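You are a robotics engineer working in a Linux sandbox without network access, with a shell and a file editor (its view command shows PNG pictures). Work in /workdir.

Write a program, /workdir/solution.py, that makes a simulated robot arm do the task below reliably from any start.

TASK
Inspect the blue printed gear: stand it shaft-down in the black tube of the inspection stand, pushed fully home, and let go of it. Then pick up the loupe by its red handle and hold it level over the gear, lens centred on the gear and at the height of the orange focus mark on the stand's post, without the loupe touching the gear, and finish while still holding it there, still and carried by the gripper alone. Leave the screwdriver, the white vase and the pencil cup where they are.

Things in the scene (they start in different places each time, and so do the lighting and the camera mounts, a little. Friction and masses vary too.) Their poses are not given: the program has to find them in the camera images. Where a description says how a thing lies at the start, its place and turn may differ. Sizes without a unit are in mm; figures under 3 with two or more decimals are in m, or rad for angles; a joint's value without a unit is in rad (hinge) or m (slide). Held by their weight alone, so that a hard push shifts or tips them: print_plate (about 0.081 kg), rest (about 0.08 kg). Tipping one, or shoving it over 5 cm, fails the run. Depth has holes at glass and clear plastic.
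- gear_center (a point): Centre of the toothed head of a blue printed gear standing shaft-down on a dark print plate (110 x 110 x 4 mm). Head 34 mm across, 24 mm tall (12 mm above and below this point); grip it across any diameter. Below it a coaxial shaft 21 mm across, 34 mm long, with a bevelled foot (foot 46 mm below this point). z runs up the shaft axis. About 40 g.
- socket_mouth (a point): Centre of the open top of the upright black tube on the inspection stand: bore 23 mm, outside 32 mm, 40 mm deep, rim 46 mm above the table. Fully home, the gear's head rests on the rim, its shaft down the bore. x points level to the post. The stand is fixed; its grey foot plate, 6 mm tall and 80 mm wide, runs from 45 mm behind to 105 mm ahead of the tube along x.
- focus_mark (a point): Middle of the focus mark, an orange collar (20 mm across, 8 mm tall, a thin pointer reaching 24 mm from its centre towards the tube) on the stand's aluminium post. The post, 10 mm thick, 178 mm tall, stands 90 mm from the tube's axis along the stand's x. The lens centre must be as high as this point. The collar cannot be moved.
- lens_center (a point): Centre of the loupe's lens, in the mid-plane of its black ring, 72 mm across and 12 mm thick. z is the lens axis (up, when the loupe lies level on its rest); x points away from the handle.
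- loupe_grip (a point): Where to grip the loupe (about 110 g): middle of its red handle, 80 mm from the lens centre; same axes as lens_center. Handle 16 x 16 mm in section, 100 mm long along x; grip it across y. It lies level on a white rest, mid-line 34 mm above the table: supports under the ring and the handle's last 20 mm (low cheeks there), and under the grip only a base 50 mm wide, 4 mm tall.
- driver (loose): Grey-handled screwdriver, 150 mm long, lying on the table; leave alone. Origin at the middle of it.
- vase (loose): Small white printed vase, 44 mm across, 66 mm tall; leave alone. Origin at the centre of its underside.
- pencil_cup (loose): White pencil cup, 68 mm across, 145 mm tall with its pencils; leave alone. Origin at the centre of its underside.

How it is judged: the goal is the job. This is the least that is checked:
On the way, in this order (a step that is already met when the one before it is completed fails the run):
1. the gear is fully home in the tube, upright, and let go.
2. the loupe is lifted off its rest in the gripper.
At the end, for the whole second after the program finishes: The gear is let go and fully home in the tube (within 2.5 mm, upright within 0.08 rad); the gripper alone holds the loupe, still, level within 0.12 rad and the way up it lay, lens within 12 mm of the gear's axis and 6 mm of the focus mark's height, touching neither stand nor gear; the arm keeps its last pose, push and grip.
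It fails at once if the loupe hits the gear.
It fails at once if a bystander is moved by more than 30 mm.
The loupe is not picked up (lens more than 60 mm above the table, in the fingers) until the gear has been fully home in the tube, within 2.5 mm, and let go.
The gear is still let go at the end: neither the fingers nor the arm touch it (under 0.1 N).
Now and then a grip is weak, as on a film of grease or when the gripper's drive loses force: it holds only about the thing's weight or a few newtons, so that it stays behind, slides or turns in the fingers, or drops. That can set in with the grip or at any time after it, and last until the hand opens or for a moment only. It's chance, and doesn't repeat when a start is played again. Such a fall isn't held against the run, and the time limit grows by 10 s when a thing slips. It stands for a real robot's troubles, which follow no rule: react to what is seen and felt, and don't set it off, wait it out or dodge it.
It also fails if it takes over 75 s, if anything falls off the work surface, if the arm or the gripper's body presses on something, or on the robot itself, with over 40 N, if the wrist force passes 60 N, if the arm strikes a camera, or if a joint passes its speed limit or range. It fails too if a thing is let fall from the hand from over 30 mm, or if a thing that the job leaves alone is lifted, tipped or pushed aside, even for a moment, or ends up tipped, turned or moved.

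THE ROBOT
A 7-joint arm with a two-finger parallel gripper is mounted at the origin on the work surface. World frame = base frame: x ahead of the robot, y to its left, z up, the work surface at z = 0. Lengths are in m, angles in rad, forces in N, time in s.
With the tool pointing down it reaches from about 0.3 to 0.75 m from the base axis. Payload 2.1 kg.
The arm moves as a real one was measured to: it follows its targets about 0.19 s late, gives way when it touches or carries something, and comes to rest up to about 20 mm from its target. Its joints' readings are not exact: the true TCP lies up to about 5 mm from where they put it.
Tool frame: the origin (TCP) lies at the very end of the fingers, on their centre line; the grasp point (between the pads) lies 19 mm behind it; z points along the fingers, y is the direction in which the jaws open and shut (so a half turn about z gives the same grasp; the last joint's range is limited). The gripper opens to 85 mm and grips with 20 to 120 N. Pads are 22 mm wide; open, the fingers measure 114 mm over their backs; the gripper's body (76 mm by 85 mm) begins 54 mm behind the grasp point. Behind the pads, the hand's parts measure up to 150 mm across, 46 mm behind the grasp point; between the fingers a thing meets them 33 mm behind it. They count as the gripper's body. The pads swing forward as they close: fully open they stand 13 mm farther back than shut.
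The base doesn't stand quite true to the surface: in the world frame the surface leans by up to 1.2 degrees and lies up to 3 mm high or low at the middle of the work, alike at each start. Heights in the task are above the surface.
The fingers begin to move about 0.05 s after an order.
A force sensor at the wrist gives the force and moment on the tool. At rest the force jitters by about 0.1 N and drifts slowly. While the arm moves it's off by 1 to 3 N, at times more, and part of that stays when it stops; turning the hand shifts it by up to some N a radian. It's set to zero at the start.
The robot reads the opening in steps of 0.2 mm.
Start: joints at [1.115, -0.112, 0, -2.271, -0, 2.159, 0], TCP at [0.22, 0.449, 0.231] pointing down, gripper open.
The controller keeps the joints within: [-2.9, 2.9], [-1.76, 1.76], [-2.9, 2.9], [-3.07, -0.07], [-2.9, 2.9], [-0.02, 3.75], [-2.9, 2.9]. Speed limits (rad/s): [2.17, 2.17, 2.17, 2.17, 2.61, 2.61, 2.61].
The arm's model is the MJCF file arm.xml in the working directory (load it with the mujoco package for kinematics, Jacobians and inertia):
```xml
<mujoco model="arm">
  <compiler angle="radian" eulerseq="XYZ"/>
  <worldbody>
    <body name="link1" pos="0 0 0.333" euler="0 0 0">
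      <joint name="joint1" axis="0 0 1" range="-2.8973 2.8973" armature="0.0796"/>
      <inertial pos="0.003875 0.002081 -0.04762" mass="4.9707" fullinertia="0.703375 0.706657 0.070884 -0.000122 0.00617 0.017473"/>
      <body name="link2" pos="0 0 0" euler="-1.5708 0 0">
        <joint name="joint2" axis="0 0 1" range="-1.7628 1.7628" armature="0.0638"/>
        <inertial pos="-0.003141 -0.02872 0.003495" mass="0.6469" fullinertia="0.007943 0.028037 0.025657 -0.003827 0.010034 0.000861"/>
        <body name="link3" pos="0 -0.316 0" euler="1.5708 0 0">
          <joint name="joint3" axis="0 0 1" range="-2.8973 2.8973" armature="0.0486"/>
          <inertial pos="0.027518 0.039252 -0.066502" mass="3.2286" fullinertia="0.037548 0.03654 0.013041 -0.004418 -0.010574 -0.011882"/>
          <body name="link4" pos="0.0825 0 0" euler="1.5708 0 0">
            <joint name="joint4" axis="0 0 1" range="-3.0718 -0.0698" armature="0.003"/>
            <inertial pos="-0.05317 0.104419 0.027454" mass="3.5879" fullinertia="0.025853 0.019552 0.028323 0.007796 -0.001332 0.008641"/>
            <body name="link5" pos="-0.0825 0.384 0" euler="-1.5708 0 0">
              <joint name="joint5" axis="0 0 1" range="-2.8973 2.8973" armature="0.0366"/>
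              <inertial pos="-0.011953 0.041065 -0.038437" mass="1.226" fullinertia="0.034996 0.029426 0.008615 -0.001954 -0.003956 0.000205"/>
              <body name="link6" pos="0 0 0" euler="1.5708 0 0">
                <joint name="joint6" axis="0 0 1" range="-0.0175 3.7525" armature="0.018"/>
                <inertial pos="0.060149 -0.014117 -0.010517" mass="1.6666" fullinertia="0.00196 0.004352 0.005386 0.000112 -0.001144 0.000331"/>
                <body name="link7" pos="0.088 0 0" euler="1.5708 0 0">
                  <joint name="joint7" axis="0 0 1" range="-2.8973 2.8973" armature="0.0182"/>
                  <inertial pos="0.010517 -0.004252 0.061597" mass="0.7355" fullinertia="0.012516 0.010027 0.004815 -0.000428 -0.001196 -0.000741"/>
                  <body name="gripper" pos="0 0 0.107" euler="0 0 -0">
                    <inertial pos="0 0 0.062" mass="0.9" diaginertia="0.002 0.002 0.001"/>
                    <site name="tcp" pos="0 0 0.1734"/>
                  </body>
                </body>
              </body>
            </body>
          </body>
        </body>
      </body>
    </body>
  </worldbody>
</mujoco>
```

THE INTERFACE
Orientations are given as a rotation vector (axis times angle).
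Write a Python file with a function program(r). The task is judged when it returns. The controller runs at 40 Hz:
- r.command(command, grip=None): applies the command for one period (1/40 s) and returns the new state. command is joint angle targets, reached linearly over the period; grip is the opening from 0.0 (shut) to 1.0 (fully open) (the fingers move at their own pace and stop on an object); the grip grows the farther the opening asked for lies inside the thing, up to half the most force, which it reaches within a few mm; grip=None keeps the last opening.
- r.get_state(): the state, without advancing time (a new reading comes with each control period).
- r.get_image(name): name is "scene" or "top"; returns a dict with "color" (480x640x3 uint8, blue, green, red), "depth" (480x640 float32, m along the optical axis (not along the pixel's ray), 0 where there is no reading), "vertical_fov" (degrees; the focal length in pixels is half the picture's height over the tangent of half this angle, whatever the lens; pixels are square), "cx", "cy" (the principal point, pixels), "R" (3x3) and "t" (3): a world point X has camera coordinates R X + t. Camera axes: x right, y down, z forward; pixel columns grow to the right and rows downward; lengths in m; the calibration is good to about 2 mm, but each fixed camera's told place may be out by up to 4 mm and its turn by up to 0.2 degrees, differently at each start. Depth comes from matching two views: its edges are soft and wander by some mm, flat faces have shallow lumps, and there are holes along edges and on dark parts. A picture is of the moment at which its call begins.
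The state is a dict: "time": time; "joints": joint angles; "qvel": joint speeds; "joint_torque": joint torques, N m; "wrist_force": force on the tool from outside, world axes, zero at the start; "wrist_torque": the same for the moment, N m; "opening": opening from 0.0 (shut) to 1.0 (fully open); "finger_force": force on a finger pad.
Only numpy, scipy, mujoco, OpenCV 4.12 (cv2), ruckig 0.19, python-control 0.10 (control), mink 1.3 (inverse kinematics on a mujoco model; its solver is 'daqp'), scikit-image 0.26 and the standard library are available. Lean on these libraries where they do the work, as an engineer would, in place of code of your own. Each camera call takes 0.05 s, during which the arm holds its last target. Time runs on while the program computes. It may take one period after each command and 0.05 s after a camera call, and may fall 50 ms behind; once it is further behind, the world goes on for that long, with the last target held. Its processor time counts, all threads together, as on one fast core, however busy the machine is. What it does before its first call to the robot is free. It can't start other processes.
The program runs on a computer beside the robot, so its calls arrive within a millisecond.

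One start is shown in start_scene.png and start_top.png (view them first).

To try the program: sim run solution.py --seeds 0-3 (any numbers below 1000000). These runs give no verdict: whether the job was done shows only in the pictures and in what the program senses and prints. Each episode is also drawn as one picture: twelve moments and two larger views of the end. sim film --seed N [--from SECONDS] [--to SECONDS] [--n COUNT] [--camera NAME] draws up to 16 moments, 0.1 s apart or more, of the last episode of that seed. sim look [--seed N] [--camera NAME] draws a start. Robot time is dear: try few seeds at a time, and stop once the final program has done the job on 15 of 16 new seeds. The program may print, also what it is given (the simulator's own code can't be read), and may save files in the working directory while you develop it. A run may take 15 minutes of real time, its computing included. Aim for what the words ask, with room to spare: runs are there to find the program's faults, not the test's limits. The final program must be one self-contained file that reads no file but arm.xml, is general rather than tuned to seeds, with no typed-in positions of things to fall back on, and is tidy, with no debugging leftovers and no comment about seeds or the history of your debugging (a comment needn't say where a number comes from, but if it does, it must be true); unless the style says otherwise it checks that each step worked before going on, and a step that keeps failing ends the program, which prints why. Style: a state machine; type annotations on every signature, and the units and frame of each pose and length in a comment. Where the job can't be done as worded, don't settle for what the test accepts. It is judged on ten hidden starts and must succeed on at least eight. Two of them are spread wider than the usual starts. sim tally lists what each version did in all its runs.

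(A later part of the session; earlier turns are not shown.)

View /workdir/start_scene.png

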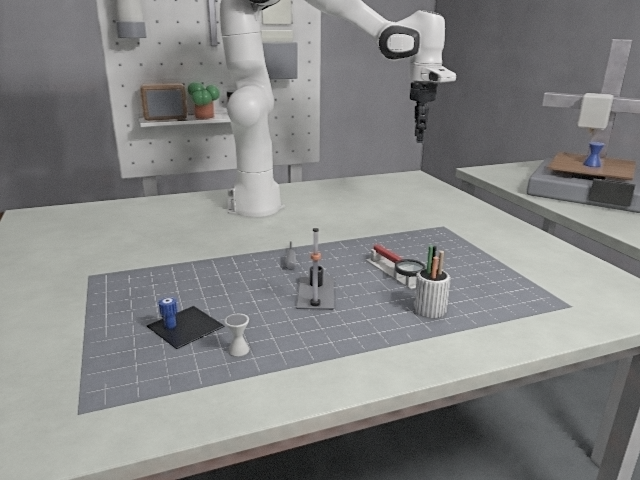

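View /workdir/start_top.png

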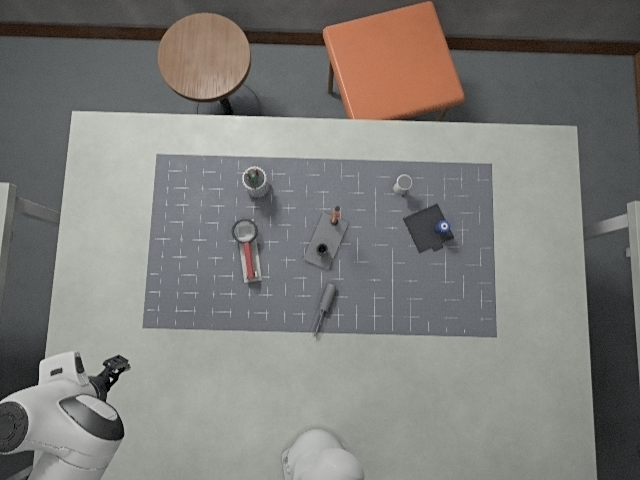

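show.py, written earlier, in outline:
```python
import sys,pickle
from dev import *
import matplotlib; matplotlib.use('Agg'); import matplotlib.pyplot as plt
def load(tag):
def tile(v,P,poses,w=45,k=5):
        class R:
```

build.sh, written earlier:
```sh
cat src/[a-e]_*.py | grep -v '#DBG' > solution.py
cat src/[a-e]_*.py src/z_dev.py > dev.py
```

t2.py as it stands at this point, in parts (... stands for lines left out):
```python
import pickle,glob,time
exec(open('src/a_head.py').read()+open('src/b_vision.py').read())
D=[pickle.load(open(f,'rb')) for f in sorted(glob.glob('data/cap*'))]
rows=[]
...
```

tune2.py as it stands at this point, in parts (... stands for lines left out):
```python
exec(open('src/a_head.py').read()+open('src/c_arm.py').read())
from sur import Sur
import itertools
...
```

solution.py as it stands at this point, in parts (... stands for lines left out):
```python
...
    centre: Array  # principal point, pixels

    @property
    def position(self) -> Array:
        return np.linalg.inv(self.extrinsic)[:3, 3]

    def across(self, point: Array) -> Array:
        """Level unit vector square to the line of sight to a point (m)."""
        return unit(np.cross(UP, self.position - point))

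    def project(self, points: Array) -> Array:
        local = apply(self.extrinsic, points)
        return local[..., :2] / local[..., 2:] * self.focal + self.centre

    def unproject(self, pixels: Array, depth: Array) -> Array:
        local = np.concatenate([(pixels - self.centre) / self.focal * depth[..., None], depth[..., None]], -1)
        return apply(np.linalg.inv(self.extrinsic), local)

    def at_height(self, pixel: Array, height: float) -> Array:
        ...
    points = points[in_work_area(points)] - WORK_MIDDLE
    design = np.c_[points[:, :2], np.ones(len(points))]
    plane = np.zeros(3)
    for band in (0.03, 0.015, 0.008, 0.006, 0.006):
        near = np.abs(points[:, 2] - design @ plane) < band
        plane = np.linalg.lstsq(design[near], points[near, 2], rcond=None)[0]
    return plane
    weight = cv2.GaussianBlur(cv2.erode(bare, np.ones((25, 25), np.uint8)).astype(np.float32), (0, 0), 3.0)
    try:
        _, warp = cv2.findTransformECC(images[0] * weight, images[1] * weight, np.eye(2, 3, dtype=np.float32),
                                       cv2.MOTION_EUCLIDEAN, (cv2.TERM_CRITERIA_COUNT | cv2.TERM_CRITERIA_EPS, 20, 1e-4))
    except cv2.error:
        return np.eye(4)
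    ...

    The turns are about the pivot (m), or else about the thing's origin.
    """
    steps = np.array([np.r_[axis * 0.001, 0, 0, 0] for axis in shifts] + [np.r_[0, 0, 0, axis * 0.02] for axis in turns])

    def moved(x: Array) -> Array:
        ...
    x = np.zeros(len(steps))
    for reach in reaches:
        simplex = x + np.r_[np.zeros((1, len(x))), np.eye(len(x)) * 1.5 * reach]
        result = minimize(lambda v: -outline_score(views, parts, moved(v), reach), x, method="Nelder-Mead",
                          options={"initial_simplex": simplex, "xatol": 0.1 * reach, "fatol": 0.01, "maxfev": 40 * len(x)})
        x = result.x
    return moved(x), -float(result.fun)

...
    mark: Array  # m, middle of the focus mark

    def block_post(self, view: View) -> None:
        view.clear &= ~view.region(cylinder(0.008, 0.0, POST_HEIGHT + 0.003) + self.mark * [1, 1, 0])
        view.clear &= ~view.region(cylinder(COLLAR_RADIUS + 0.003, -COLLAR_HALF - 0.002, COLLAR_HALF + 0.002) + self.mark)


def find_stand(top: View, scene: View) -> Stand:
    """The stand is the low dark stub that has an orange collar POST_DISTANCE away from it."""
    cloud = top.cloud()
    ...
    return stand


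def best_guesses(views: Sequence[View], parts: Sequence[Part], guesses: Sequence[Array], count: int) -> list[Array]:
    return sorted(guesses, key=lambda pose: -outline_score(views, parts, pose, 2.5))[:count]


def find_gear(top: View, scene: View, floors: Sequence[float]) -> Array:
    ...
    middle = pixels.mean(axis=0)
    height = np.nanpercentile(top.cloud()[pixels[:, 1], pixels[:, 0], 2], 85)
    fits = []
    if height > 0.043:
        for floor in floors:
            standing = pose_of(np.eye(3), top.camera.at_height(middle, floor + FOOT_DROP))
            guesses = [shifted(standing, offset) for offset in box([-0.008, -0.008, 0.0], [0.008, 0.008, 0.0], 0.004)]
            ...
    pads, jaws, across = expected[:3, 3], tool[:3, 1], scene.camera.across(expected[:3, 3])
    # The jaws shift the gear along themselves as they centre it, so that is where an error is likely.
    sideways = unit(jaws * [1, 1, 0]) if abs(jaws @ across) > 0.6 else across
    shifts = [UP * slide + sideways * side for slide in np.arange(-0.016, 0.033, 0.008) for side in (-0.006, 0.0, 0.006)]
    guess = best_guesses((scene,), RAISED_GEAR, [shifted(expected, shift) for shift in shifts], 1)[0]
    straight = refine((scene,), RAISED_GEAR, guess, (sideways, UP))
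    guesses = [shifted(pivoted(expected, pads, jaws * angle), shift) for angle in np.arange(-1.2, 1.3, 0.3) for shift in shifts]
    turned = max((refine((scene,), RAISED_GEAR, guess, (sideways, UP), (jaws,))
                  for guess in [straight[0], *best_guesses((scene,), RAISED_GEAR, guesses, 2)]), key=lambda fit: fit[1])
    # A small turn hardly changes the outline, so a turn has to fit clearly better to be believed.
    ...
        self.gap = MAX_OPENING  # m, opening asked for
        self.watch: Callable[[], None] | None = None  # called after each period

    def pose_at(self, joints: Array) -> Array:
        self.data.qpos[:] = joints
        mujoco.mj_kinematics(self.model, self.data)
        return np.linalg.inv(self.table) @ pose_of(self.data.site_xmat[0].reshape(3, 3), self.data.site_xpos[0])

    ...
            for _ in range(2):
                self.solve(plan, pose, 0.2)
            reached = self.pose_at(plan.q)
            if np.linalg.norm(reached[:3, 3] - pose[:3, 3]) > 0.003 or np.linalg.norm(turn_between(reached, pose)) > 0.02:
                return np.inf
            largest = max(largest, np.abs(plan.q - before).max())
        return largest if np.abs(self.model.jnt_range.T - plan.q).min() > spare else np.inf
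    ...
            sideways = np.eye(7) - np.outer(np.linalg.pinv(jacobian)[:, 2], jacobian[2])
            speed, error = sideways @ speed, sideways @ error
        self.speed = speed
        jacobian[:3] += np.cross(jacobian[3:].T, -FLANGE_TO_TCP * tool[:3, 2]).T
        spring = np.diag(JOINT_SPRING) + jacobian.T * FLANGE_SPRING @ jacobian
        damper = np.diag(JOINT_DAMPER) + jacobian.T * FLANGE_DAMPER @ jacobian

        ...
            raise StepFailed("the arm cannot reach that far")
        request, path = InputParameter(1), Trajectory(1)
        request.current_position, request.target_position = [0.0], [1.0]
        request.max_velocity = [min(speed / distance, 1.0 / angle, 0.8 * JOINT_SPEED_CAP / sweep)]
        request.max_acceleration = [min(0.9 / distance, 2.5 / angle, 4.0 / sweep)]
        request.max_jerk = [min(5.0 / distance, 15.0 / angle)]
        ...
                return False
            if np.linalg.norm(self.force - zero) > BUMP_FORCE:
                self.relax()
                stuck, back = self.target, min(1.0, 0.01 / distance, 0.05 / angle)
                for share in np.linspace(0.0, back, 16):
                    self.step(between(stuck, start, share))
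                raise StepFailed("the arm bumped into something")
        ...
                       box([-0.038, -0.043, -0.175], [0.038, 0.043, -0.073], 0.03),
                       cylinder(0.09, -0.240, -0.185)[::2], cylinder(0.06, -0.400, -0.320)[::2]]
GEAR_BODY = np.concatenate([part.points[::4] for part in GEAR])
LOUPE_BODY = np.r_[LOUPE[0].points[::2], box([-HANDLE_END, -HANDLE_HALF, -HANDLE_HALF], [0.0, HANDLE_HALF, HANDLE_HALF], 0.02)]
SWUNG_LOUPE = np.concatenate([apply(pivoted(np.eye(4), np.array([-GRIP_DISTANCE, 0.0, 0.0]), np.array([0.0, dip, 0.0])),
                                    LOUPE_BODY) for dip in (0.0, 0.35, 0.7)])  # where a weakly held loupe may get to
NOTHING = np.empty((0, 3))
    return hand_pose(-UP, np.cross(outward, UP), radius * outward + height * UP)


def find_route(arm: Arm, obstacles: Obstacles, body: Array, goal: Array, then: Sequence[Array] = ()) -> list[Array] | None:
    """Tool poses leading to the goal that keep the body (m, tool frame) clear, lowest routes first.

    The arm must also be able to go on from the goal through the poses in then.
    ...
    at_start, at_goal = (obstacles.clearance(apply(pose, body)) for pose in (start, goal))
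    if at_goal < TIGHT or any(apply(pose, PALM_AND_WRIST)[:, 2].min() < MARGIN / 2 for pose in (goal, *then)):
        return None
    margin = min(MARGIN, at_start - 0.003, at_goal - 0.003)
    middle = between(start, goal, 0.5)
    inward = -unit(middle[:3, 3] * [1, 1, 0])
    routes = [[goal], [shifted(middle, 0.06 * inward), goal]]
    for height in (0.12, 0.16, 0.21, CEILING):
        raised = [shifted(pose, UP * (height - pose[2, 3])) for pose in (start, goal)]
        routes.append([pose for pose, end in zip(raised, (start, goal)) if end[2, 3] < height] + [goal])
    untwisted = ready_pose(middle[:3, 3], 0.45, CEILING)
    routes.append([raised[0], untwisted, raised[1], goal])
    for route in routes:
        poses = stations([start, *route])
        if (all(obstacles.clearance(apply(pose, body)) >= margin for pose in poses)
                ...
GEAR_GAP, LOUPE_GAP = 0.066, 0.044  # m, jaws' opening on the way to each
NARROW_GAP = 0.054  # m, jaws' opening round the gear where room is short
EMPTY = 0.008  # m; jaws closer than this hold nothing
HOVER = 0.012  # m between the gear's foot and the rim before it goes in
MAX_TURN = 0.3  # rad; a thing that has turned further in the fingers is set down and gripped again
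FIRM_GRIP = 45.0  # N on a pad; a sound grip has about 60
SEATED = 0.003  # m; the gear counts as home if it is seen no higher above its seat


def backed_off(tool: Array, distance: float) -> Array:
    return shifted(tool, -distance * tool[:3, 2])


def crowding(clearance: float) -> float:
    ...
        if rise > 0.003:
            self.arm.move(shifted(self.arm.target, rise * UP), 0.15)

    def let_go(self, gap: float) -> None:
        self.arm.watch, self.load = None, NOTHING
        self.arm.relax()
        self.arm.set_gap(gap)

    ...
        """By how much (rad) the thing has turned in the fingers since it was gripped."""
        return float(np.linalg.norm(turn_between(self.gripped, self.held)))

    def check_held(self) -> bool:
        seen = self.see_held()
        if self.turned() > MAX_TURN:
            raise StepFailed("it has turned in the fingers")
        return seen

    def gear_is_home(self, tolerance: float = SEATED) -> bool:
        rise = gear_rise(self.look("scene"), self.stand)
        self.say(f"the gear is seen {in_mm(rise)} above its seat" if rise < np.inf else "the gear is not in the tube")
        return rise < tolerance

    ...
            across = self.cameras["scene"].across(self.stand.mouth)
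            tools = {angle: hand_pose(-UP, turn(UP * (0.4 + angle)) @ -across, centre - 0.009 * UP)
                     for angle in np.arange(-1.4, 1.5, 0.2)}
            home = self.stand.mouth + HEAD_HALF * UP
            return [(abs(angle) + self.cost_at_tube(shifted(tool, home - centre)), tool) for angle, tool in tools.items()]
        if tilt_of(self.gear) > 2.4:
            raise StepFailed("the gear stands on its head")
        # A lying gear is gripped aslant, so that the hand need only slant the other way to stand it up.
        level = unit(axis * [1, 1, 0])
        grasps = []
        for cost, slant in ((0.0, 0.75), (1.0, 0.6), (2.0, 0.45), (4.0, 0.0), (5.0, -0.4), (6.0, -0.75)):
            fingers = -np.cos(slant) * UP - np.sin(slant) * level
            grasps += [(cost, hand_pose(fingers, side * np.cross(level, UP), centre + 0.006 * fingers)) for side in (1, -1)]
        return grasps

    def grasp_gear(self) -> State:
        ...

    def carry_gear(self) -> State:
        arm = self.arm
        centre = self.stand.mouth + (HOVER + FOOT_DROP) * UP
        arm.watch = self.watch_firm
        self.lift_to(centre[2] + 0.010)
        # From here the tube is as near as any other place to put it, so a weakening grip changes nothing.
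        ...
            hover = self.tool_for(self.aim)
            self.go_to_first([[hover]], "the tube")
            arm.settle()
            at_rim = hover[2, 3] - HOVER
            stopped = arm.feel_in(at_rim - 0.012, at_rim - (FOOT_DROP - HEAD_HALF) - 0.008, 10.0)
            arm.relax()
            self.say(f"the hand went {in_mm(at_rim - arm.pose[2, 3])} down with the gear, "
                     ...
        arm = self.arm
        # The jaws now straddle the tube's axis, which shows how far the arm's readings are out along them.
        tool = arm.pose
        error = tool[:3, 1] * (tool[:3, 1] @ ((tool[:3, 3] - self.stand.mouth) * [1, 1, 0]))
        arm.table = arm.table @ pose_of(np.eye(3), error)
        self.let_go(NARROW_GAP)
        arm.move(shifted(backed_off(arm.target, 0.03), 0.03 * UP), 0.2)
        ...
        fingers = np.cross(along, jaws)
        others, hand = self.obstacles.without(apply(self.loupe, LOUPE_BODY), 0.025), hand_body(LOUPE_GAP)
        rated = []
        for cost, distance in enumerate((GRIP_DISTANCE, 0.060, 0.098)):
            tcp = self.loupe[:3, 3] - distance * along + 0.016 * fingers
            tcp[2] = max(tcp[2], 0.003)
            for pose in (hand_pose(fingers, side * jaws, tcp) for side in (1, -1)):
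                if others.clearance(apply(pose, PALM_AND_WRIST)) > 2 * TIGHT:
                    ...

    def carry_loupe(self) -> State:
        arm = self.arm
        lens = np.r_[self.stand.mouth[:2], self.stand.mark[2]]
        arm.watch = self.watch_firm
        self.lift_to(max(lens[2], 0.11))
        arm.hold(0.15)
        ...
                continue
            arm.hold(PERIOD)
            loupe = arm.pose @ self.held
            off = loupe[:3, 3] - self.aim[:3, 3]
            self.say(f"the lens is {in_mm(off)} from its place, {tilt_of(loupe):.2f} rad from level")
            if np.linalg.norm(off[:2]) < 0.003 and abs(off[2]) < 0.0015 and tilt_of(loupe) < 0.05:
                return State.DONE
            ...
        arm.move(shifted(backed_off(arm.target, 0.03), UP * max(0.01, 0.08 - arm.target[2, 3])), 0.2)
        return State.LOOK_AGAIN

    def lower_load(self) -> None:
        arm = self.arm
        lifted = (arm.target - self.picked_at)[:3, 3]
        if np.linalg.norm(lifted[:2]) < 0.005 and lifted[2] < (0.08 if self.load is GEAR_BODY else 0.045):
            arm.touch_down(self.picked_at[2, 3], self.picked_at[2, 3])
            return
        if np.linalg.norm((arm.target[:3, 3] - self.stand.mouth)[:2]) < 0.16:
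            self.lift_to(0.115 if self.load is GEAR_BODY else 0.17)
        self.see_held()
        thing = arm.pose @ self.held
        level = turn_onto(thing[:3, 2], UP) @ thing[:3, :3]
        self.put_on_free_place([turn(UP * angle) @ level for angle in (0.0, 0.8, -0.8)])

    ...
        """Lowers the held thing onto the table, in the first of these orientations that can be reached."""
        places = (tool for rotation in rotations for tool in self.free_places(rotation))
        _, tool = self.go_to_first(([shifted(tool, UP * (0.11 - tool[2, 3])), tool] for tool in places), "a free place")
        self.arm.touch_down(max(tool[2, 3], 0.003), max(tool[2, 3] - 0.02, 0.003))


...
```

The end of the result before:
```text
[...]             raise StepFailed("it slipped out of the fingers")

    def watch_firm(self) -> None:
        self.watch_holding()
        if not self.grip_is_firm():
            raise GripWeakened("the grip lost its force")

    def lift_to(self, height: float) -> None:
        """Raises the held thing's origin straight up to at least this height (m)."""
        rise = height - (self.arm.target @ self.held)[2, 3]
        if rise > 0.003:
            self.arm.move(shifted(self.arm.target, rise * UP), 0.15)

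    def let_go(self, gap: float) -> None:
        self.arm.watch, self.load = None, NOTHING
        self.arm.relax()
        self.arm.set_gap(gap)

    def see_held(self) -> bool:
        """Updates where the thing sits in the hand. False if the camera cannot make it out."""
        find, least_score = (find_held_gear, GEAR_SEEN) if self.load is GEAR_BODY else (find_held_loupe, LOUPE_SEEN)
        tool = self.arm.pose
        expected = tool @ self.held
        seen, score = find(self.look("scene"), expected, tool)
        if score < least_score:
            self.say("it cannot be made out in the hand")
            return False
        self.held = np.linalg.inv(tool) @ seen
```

```bash
cd /workdir; python3 - <<'E'
def sub(s,a,b):
    assert a in s,a
    return s.replace(a,b)
s=open('src/b_vision.py').read()
s=sub(s,'''    try:
        _, warp''','''    criteria = (cv2.TERM_CRITERIA_COUNT | cv2.TERM_CRITERIA_EPS, 20, 1e-4)
    try:
        _, warp''')
s=sub(s,"cv2.MOTION_EUCLIDEAN, (cv2.TERM_CRITERIA_COUNT | cv2.TERM_CRITERIA_EPS, 20, 1e-4))","cv2.MOTION_EUCLIDEAN, criteria)")
s=sub(s,"    steps = np.array([np.r_[axis * 0.001, 0, 0, 0] for axis in shifts] + [","    steps = np.array([np.r_[axis * 0.001, 0, 0, 0] for axis in shifts]  # m and rad per unit of the search\n                     + [")
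s=sub(s,'''        result = minimize(lambda v: -outline_score(views, parts, moved(v), reach), x, method="Nelder-Mead",
                          options={"initial_simplex": simplex, "xatol": 0.1 * reach, "fatol": 0.01, "maxfev": 40 * len(x)})
''','''        options = {"initial_simplex": simplex, "xatol": 0.1 * reach, "fatol": 0.01, "maxfev": 40 * len(x)}
        result = minimize(lambda v: -outline_score(views, parts, moved(v), reach), x,
                          method="Nelder-Mead", options=options)
''')
a=s.index("        view.clear &= ~view.region(cylinder(0.008");b=s.index("def find_stand")
s=s[:a]+'''        """Has the view disregard what lies behind the post and its collar."""
        post = cylinder(0.008, 0.0, POST_HEIGHT + 0.003) + self.mark * [1, 1, 0]  # m, both a little oversize
        collar = cylinder(COLLAR_RADIUS + 0.003, -COLLAR_HALF - 0.002, COLLAR_HALF + 0.002) + self.mark
        view.clear &= ~(view.region(post) | view.region(collar))


'''+s[b:]
s=sub(s,"sideways * side for slide in np.arange(-0.016, 0.033, 0.008) for side in (-0.006, 0.0, 0.006)]","sideways * side  # m\n              for slide in np.arange(-0.016, 0.033, 0.008) for side in (-0.006, 0.0, 0.006)]")
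s=sub(s,"jaws * angle), shift) for angle in","jaws * angle), shift)\n               for angle in")
s=sub(s,"    if height > 0.043:\n","    if height > 0.043:  # m; more than a lying gear's\n")
s=sub(s,"0.008, 0.006, 0.006):\n","0.008, 0.006, 0.006):  # m to either side of the plane\n")
s=sub(s,'''    def position(self) -> Array:
''','''    def position(self) -> Array:
        """Of the camera, m."""
''')
s=sub(s,'''    def project(self, points: Array) -> Array:
''','''    def project(self, points: Array) -> Array:
        """Pixels at which the points (m) are seen."""
''')
s=sub(s,'''depth: Array) -> Array:
''','''depth: Array) -> Array:
        """Points (m) seen at these pixels and depths (m along the optical axis)."""
''')
s=sub(s,'''count: int) -> list[Array]:
''','''count: int) -> list[Array]:
    """The poses among the guesses that roughly fit best."""
''')
open('src/b_vision.py','w').write(s)

s=open('src/c_arm.py').read()
s=sub(s,'''            if np.linalg.norm(reached[:3, 3] - pose[:3, 3]) > 0.003 or np.linalg.norm(turn_between(reached, pose)) > 0.02:
''','''            if (np.linalg.norm(reached[:3, 3] - pose[:3, 3]) > 0.003  # m
                    or np.linalg.norm(turn_between(reached, pose)) > 0.02):  # rad
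''')
s=sub(s,'''    def pose_at(self, joints: Array) -> Array:
''','''    def pose_at(self, joints: Array) -> Array:
        """Tool pose at these joint angles (rad)."""
''')
s=sub(s,"        jacobian[:3] += np.cross(jacobian[3:].T, -FLANGE_TO_TCP * tool[:3, 2]).T\n","        jacobian[:3] += np.cross(jacobian[3:].T, -FLANGE_TO_TCP * tool[:3, 2]).T  # now of the flange, base frame\n")
s=sub(s,"        if learn:\n","        # The command is set ahead of the plan by as much as makes the springs give the torque needed.\n        if learn:\n")
s=sub(s,"        request.max_velocity =","        # The limits are on the share of the way: the least of those in m, in the tool's rad and in a joint's rad.\n        request.max_velocity =")
s=sub(s,"0.05 / angle)\n","0.05 / angle)  # 0.01 m or 0.05 rad\n")
open('src/c_arm.py','w').write(s)

s=open('src/d_plan.py').read()
s=sub(s,"LOUPE[0].points[::2], box(","LOUPE[0].points[::2],\n                   box(")
s=sub(s,"def find_route(arm: Arm, obstacles: Obstacles, body: Array, goal: Array, then:","def find_route(arm: Arm, obstacles: Obstacles, body: Array, goal: Array,\n               then:")
s=sub(s,"    margin = min(MARGIN, at_start - 0.003, at_goal - 0.003)\n","")
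s=sub(s,"(0.12, 0.16, 0.21, CEILING):","(0.12, 0.16, 0.21, CEILING):  # m")
a=s.index("    for route in routes:")
s=s[:a]+'''
    def is_clear(pose: Array, widening: float) -> bool:
        """A tight end of the route excuses less and less, by widening (m per m), of the way from it."""
        excused = [tight - 0.003 + widening * np.linalg.norm((pose - end)[:3, 3])
                   for tight, end in ((at_start, start), (at_goal, goal))]
        return obstacles.clearance(apply(pose, body)) >= min(MARGIN, *excused)

    for widening in (0.3, 0.0):
        for route in routes:
            poses = stations([start, *route])
            if (all(is_clear(pose, widening) for pose in poses)
                    and arm.rehearse(poses + stations([goal, *then]), spare=0.15) < 0.28):  # rad
                return route
    return None


'''
open('src/d_plan.py','w').write(s)

s=open('src/e_task.py').read()
s=sub(s,'''            home = self.stand.mouth + HEAD_HALF * UP
            return [(abs(angle) + self.cost_at_tube(shifted(tool, home - centre)), tool) for angle, tool in tools.items()]''','''            to_home = self.stand.mouth + HEAD_HALF * UP - centre
            return [(abs(angle) + self.cost_at_tube(shifted(tool, to_home)), tool) for angle, tool in tools.items()]''')
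s=sub(s,"centre + 0.006 * fingers)) for side","centre + 0.006 * fingers))\n                       for side")
s=sub(s,"(6.0, -0.75)):","(6.0, -0.75)):  # slant in rad")
a=s.index("    def lower_load");b=s.index("        self.see_held()\n        thing")
s=s[:a]+'''    def lower_load(self) -> None:
        arm = self.arm
        is_gear = self.load is GEAR_BODY
        lifted = (arm.target - self.picked_at)[:3, 3]  # m
        if np.linalg.norm(lifted[:2]) < 0.005 and lifted[2] < (0.08 if is_gear else 0.045):
            arm.touch_down(self.picked_at[2, 3], self.picked_at[2, 3])
            return
        # Heights (m) at which the gear's foot clears the tube, and a swinging loupe the gear or its rest.
        near_stand = np.linalg.norm((arm.target[:3, 3] - self.stand.mouth)[:2]) < 0.16
        self.lift_to(0.115 if is_gear else 0.17 if near_stand else 0.14)
'''+s[b:]
s=sub(s,"(GRIP_DISTANCE, 0.060, 0.098)):","(GRIP_DISTANCE, 0.060, 0.098)):  # m from the lens centre")
s=sub(s,"tcp[2] = max(tcp[2], 0.003)","tcp[2] = max(tcp[2], TIP_FLOOR)")
s=sub(s,"max(tool[2, 3], 0.003), max(tool[2, 3] - 0.02, 0.003)","max(tool[2, 3], TIP_FLOOR), max(tool[2, 3] - 0.02, TIP_FLOOR)")
s=sub(s,"HOVER = 0.012","TIP_FLOOR = 0.003  # m; the fingertips are sent no lower\nHOVER = 0.012")
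s=sub(s,"            at_rim = hover[2, 3] - HOVER\n","            at_rim = hover[2, 3] - HOVER  # m, the TCP's height with the gear's foot level with the rim\n")
s=sub(s,"        centre = self.stand.mouth + (HOVER + FOOT_DROP) * UP\n","        centre = self.stand.mouth + (HOVER + FOOT_DROP) * UP  # m, of the gear just above the tube\n")
s=sub(s,"self.stand.mark[2]]\n","self.stand.mark[2]]  # m, where the lens centre belongs\n")
s=sub(s,"            off = loupe[:3, 3] - self.aim[:3, 3]\n","            off = loupe[:3, 3] - self.aim[:3, 3]  # m\n")
s=sub(s,"(tool[:3, 3] - self.stand.mouth) * [1, 1, 0]))\n","(tool[:3, 3] - self.stand.mouth) * [1, 1, 0]))  # m\n")
s=sub(s,'''    def let_go(self, gap: float) -> None:
''','''    def let_go(self, gap: float) -> None:
        """Stops pushing and opens the jaws to gap (m)."""
''')
s=sub(s,'''tolerance: float = SEATED) -> bool:
''','''tolerance: float = SEATED) -> bool:
        """Whether the gear is seen in the tube, less than tolerance (m) above its seat."""
''')
s=sub(s,'''    def check_held(self) -> bool:
''','''    def check_held(self) -> bool:
        """As see_held, but fails if the thing has turned too far to go on with."""
''')
s=sub(s,'''distance: float) -> Array:
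''','''distance: float) -> Array:
    """The tool pose drawn back along its fingers by distance (m)."""
''')
open('src/e_task.py','w').write(s)
E
cat > faults/weak.py <<'E'
def FAULT(p,job):
    st={'t':None,'done':False}
    def mod(g):
        a=job.arm
        if job.load is LOUPE_BODY and not st['done']:
            if st['t'] is None: st['t']=a.time
            dt=a.time-st['t']
            if dt>1.6: return (0.0166 if dt<1.78 else .0157)/.085
        elif st['t'] is not None and a.time-st['t']>1.6: st['done']=True
        else: st['t']=None
        return g
    p.mod=mod
E
cat > faults/drop.py <<'E'
def FAULT(p,job):
    st={'t':None}
    def mod(g):
        a=job.arm
        if job.load is GEAR_BODY:
            if st['t'] is None: st['t']=a.time
            if 1.35<a.time-st['t']<1.55: return .5
        return g
    p.mod=mod
E
sh build.sh; awk 'length>120{print FILENAME": "FNR": "length}' solution.py; python3 -m pyflakes solution.py 2>&1 | head; OMP_NUM_THREADS=1 python3 geo.py lie near loupe | tail -8
cat > t6.py <<'E'
import glob,io,contextlib
from show import *
S=[]
for f in glob.glob('data/cap*'): d=pickle.load(open(f,'rb'));S.append((d['top'],d['scene']))
for f in glob.glob('data/run_*'):
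    try: I=load(f[9:-4])['imgs'];S.append(([i[2] for i in I[:4]],[i[2] for i in I[4:8]]))
    except Exception as e: pass
for t,s in S:
    o=[]
    for sat in (1,.6):
        F=lambda L:[dict(i,color=(lambda c:(c.mean(2,keepdims=True)*(1-sat)+c*sat)*(sat*.5+.5)+(1-sat)*60)(i['color'].astype('f4'))) for i in L]
        top,sc=make_view(F(t)),make_view(F(s));calibrate(top,sc)
        try:
            with contextlib.redirect_stdout(io.StringIO()): st=find_stand(top,sc);o.append(np.r_[st.mouth[:2],st.mark[2],find_gear(top,sc,[.004])[:3,3],find_loupe(top,sc,False)[:2,3]])
        except StepFailed as e: o.append(str(e))
    print(o[1] if isinstance(o[1],str) else (abs(o[0]-o[1]).max()*1e3).round(1),end='; ')
E
OMP_NUM_THREADS=1 python3 t6.py; echo; (sim run dev_weak.py --seeds 12; sim run dev_drop.py --seeds 14) 2>&1 | grep -v -e GEARH -e RISE -e HELD
```

```text
solution.py: 1123: 121
(8, 'lie') GRASP_GEAR there is no clear way to the gear 0.0 0.2 {'err': 0, 'clr': 1000, 'low': 1000} [ 0.7  -0.15  0.02] [-0.5  0.9] [0.56 0.27] [1.  0.2]
(11, 'lie') SEAT_GEAR there is no clear way to the tube 11.1 0.6 {'err': 0, 'clr': 21, 'low': 39} [0.43 0.34 0.02] [1.  0.2] [ 0.53 -0.18] [1.  0.1]
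(1, 'near') GRASP_GEAR there is no clear way to the gear 0.0 0.0 {'err': 0, 'clr': 1000, 'low': 1000} [0.58 0.   0.02] [-1.  -0.1] [ 0.5  -0.34] [1.  0.2]
(21, 'near') GRASP_GEAR there is no clear way to the gear 0.0 0.0 {'err': 0, 'clr': 1000, 'low': 1000} [0.67 0.1  0.02] [ 1.  -0.1] [0.51 0.17] [1. 0.]
(10, 'loupe') ok 15.3 0.3 {'err': 0, 'clr': 6, 'low': 58} [0.45 0.26 0.05] [0. 0.] [ 0.64 -0.13] [ 1.  -0.3]
(14, 'loupe') GRASP_LOUPE there is no clear way to the loupe 8.6 0.1 {'err': 0, 'clr': 30, 'low': 92} [0.5  0.16 0.05] [0. 0.] [0.59 0.04] [ 0.6 -0.8]
Counter({('loupe', 'ok'): 31, ('lie', 'ok'): 22, ('near', 'shifted'): 17, ('near', 'ok'): 13, ('lie', 'shifted'): 8, ('near', 'GRASP_GEAR there is no clear way to the gear'): 2, ('lie', 'GRASP_GEAR there is no clear way to the gear'): 1, ('lie', 'SEAT_GEAR there is no clear way to the tube'): 1, ('loupe', 'GRASP_LOUPE there is no clear way to the loupe'): 1})
0.2; 0.3; 0.3; the gear was not found; 0.4; 0.4; 0.5; 0.1; 0.3; 0.4; 0.4; 1.8; 0.2; 0.4; 0.3; 0.2; 0.1; 0.5; 0.1; 0.2; 0.4; 0.2; the gear was not found; 
seed 12: ran (58.85 s, 3.42 s of it while the program computed)
  peaks (forces smoothed over 0.04 s; joint_speed as a share of its limit): {'wrist_N': 13.0, 'joint_speed': 0.56}
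  printed:
      0.0 s  SURVEY
    GEARFITS [0.38, 0.21]
    STAND [0.55  0.061 0.046] [0.6346 0.0306 0.1402] [0.438 0.285 0.05 ] [ 0.5638 -0.1987  0.034 ]
      0.0 s  GRASP_GEAR
      4.6 s  the jaws stopped 32.2 mm apart, with 59 N
      4.6 s  CARRY_GEAR
      7.7 s  SEAT_GEAR
    SCORE 0.3
      7.8 s  it is seen [ 0.   3.4 -1.3] mm from where expected, turned by 0.00 rad
     12.2 s  the hand went 35.5 mm down with the gear, [0.3 0. ] mm from where it was aimed
     12.2 s  the gear is seen -1.1 mm above its seat
     12.2 s  RELEASE_GEAR
     13.4 s  the gear is seen 0.2 mm above its seat
     13.4 s  GRASP_LOUPE
     16.9 s  the jaws stopped 15.0 mm apart, with 59 N
     16.9 s  CARRY_LOUPE
    SCORE 0.52
     18.1 s  it is seen [ 0.1  0.6 -0.3] mm from where expected, turned by 0.00 rad
     18.6 s  CARRY_LOUPE failed: the grip lost its force
     18.8 s  SET_DOWN
    SCORE 0.12
     18.8 s  it cannot be made out in the hand
     23.6 s  LOOK_AGAIN
    GEARFITS [0.26, 0.3, 0.38, 0.2]
    AGAIN [[1.    0.    0.    0.549]
     [0.    1.    0.    0.06 ]
     [0.    0.    1.    0.058]
     [0.    0.    0.    1.   ]] [[ 0.812 -0.584  0.     0.539]
     [ 0.584  0.812  0.    -0.105]
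     [-0.     0.     1.     0.008]
     [ 0.     0.     0.     1.   ]]
     24.8 s  the gear is seen 0.2 mm above its seat
     24.8 s  GRASP_LOUPE
     28.6 s  GRASP_LOUPE failed: the arm bumped into something
     28.9 s  SET_DOWN
     30.2 s  LOOK_AGAIN
    GEARFITS [0.26, 0.3, 0.38, 0.2]
    AGAIN [[1.    0.    0.    0.549]
     [0.    1.    0.    0.06 ]
     [0.    0.    1.    0.058]
     [0.    0.    0.    1.   ]] [[ 0.812 -0.584  0.     0.539]
     [ 0.584  0.812  0.    -0.105]
     [-0.     0.     1.     0.008]
     [ 0.     0.     0.     1.   ]]
     31.9 s  the gear is seen 0.2 mm above its seat
     31.9 s  GRASP_LOUPE
     35.8 s  GRASP_LOUPE failed: the arm bumped into something
     36.0 s  SET_DOWN
     37.3 s  LOOK_AGAIN
    GEARFITS [0.26, 0.3, 0.38, 0.2]
    AGAIN [[1.    0.    0.    0.549]
     [0.    1.    0.    0.06 ]
     [0.    0.    1.    0.058]
     [0.    0.    0.    1.   ]] [[ 0.812 -0.584  0.     0.539]
     [ 0.584  0.812  0.    -0.105]
     [-0.     0.     1.     0.008]
     [ 0.     0.     0.     1.   ]]
     39.1 s  the gear is seen 0.2 mm above its seat
     39.1 s  GRASP_LOUPE
     42.9 s  GRASP_LOUPE failed: the arm bumped into something
     43.2 s  SET_DOWN
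     44.5 s  LOOK_AGAIN
    GEARFITS [0.26, 0.3, 0.38, 0.2]
    AGAIN [[1.    0.    0.    0.549]
     [0.    1.    0.    0.06 ]
     [0.    0.    1.    0.058]
     [0.    0.    0.    1.   ]] [[ 0.812 -0.584  0.     0.539]
     [ 0.584  0.812  0.    -0.105]
     [-0.     0.     1.     0.008]
     [ 0.     0.     0.     1.   ]]
     46.2 s  the gear is seen 0.2 mm above its seat
     46.2 s  GRASP_LOUPE
     50.1 s  GRASP_LOUPE failed: the arm bumped into something
     50.4 s  SET_DOWN
     51.6 s  LOOK_AGAIN
    GEARFITS [0.26, 0.3, 0.38, 0.2]
    AGAIN [[1.    0.    0.    0.549]
     [0.    1.    0.    0.06 ]
     [0.    0.    1.    0.058]
     [0.    0.    0.    1.   ]] [[ 0.812 -0.584  0.     0.539]
     [ 0.584  0.812  0.    -0.105]
     [-0.     0.     1.     0.008]
     [ 0.     0.     0.     1.   ]]
     53.4 s  the gear is seen 0.2 mm above its seat
     53.4 s  GRASP_LOUPE
     57.2 s  GRASP_LOUPE failed: the arm bumped into something
     57.5 s  giving up: GRASP_LOUPE failed 5 times, last because the arm bumped into something
    tag 0156_6932
seed 12 drawn, picture: /workdir/pics/film_29_12.png
1 run
seed 14: ran (39.79 s, 1.39 s of it while the program computed)
  peaks (forces smoothed over 0.04 s; joint_speed as a share of its limit): {'wrist_N': 5.34, 'joint_speed': 0.49}
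  printed:
      0.0 s  SURVEY
    GEARFITS [0.4, 0.29]
    STAND [0.6281 0.0347 0.046 ] [0.7124 0.0662 0.1445] [0.4026 0.2241 0.05  ] [ 0.5939 -0.3184  0.034 ]
      0.0 s  GRASP_GEAR
      4.5 s  the jaws stopped 32.2 mm apart, with 59 N
      4.5 s  CARRY_GEAR
      6.4 s  CARRY_GEAR failed: it slipped out of the fingers
      6.6 s  SET_DOWN
      7.6 s  LOOK_AGAIN
    GEARFITS [0.4, 0.4, 0.4, 0.23]
    AGAIN [[ 0.922  0.381  0.068  0.407]
     [ 0.054  0.046 -0.997  0.146]
     [-0.383  0.924  0.022  0.021]
     [ 0.     0.     0.     1.   ]] [[ 1.     0.001  0.     0.594]
     [-0.001  1.     0.    -0.318]
     [ 0.     0.     1.     0.034]
     [ 0.     0.     0.     1.   ]]
      9.1 s  GRASP_GEAR
     14.4 s  the jaws stopped 32.0 mm apart, with 59 N
     14.4 s  CARRY_GEAR
     19.0 s  SEAT_GEAR
    SCORE 0.29
     19.2 s  it is seen [0.3 0.1 5.3] mm from where expected, turned by 0.00 rad
     27.8 s  the hand went 29.8 mm down with the gear, [ 8. -4.] mm from where it was aimed
     27.8 s  the gear is seen 1.1 mm above its seat
     27.8 s  RELEASE_GEAR
     29.0 s  the gear is seen 0.2 mm above its seat
     29.0 s  GRASP_LOUPE
     35.1 s  the jaws stopped 15.0 mm apart, with 59 N
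     35.1 s  CARRY_LOUPE
    SCORE 0.39
     36.3 s  it is seen [ 0.4  6.3 -0.1] mm from where expected, turned by 0.00 rad
     38.0 s  FOCUS_LOUPE
    SCORE 0.32
     38.4 s  it is seen [-0.8 -1.7  1.2] mm from where expected, turned by 0.01 rad
     38.5 s  the lens is [-1.2 -0.7  1.4] mm from its place, 0.02 rad from level
     38.5 s  DONE: the gear is home and the loupe is held over it
    tag 0633_4756
seed 14 drawn, picture: /workdir/pics/film_30_14.png
1 run
```

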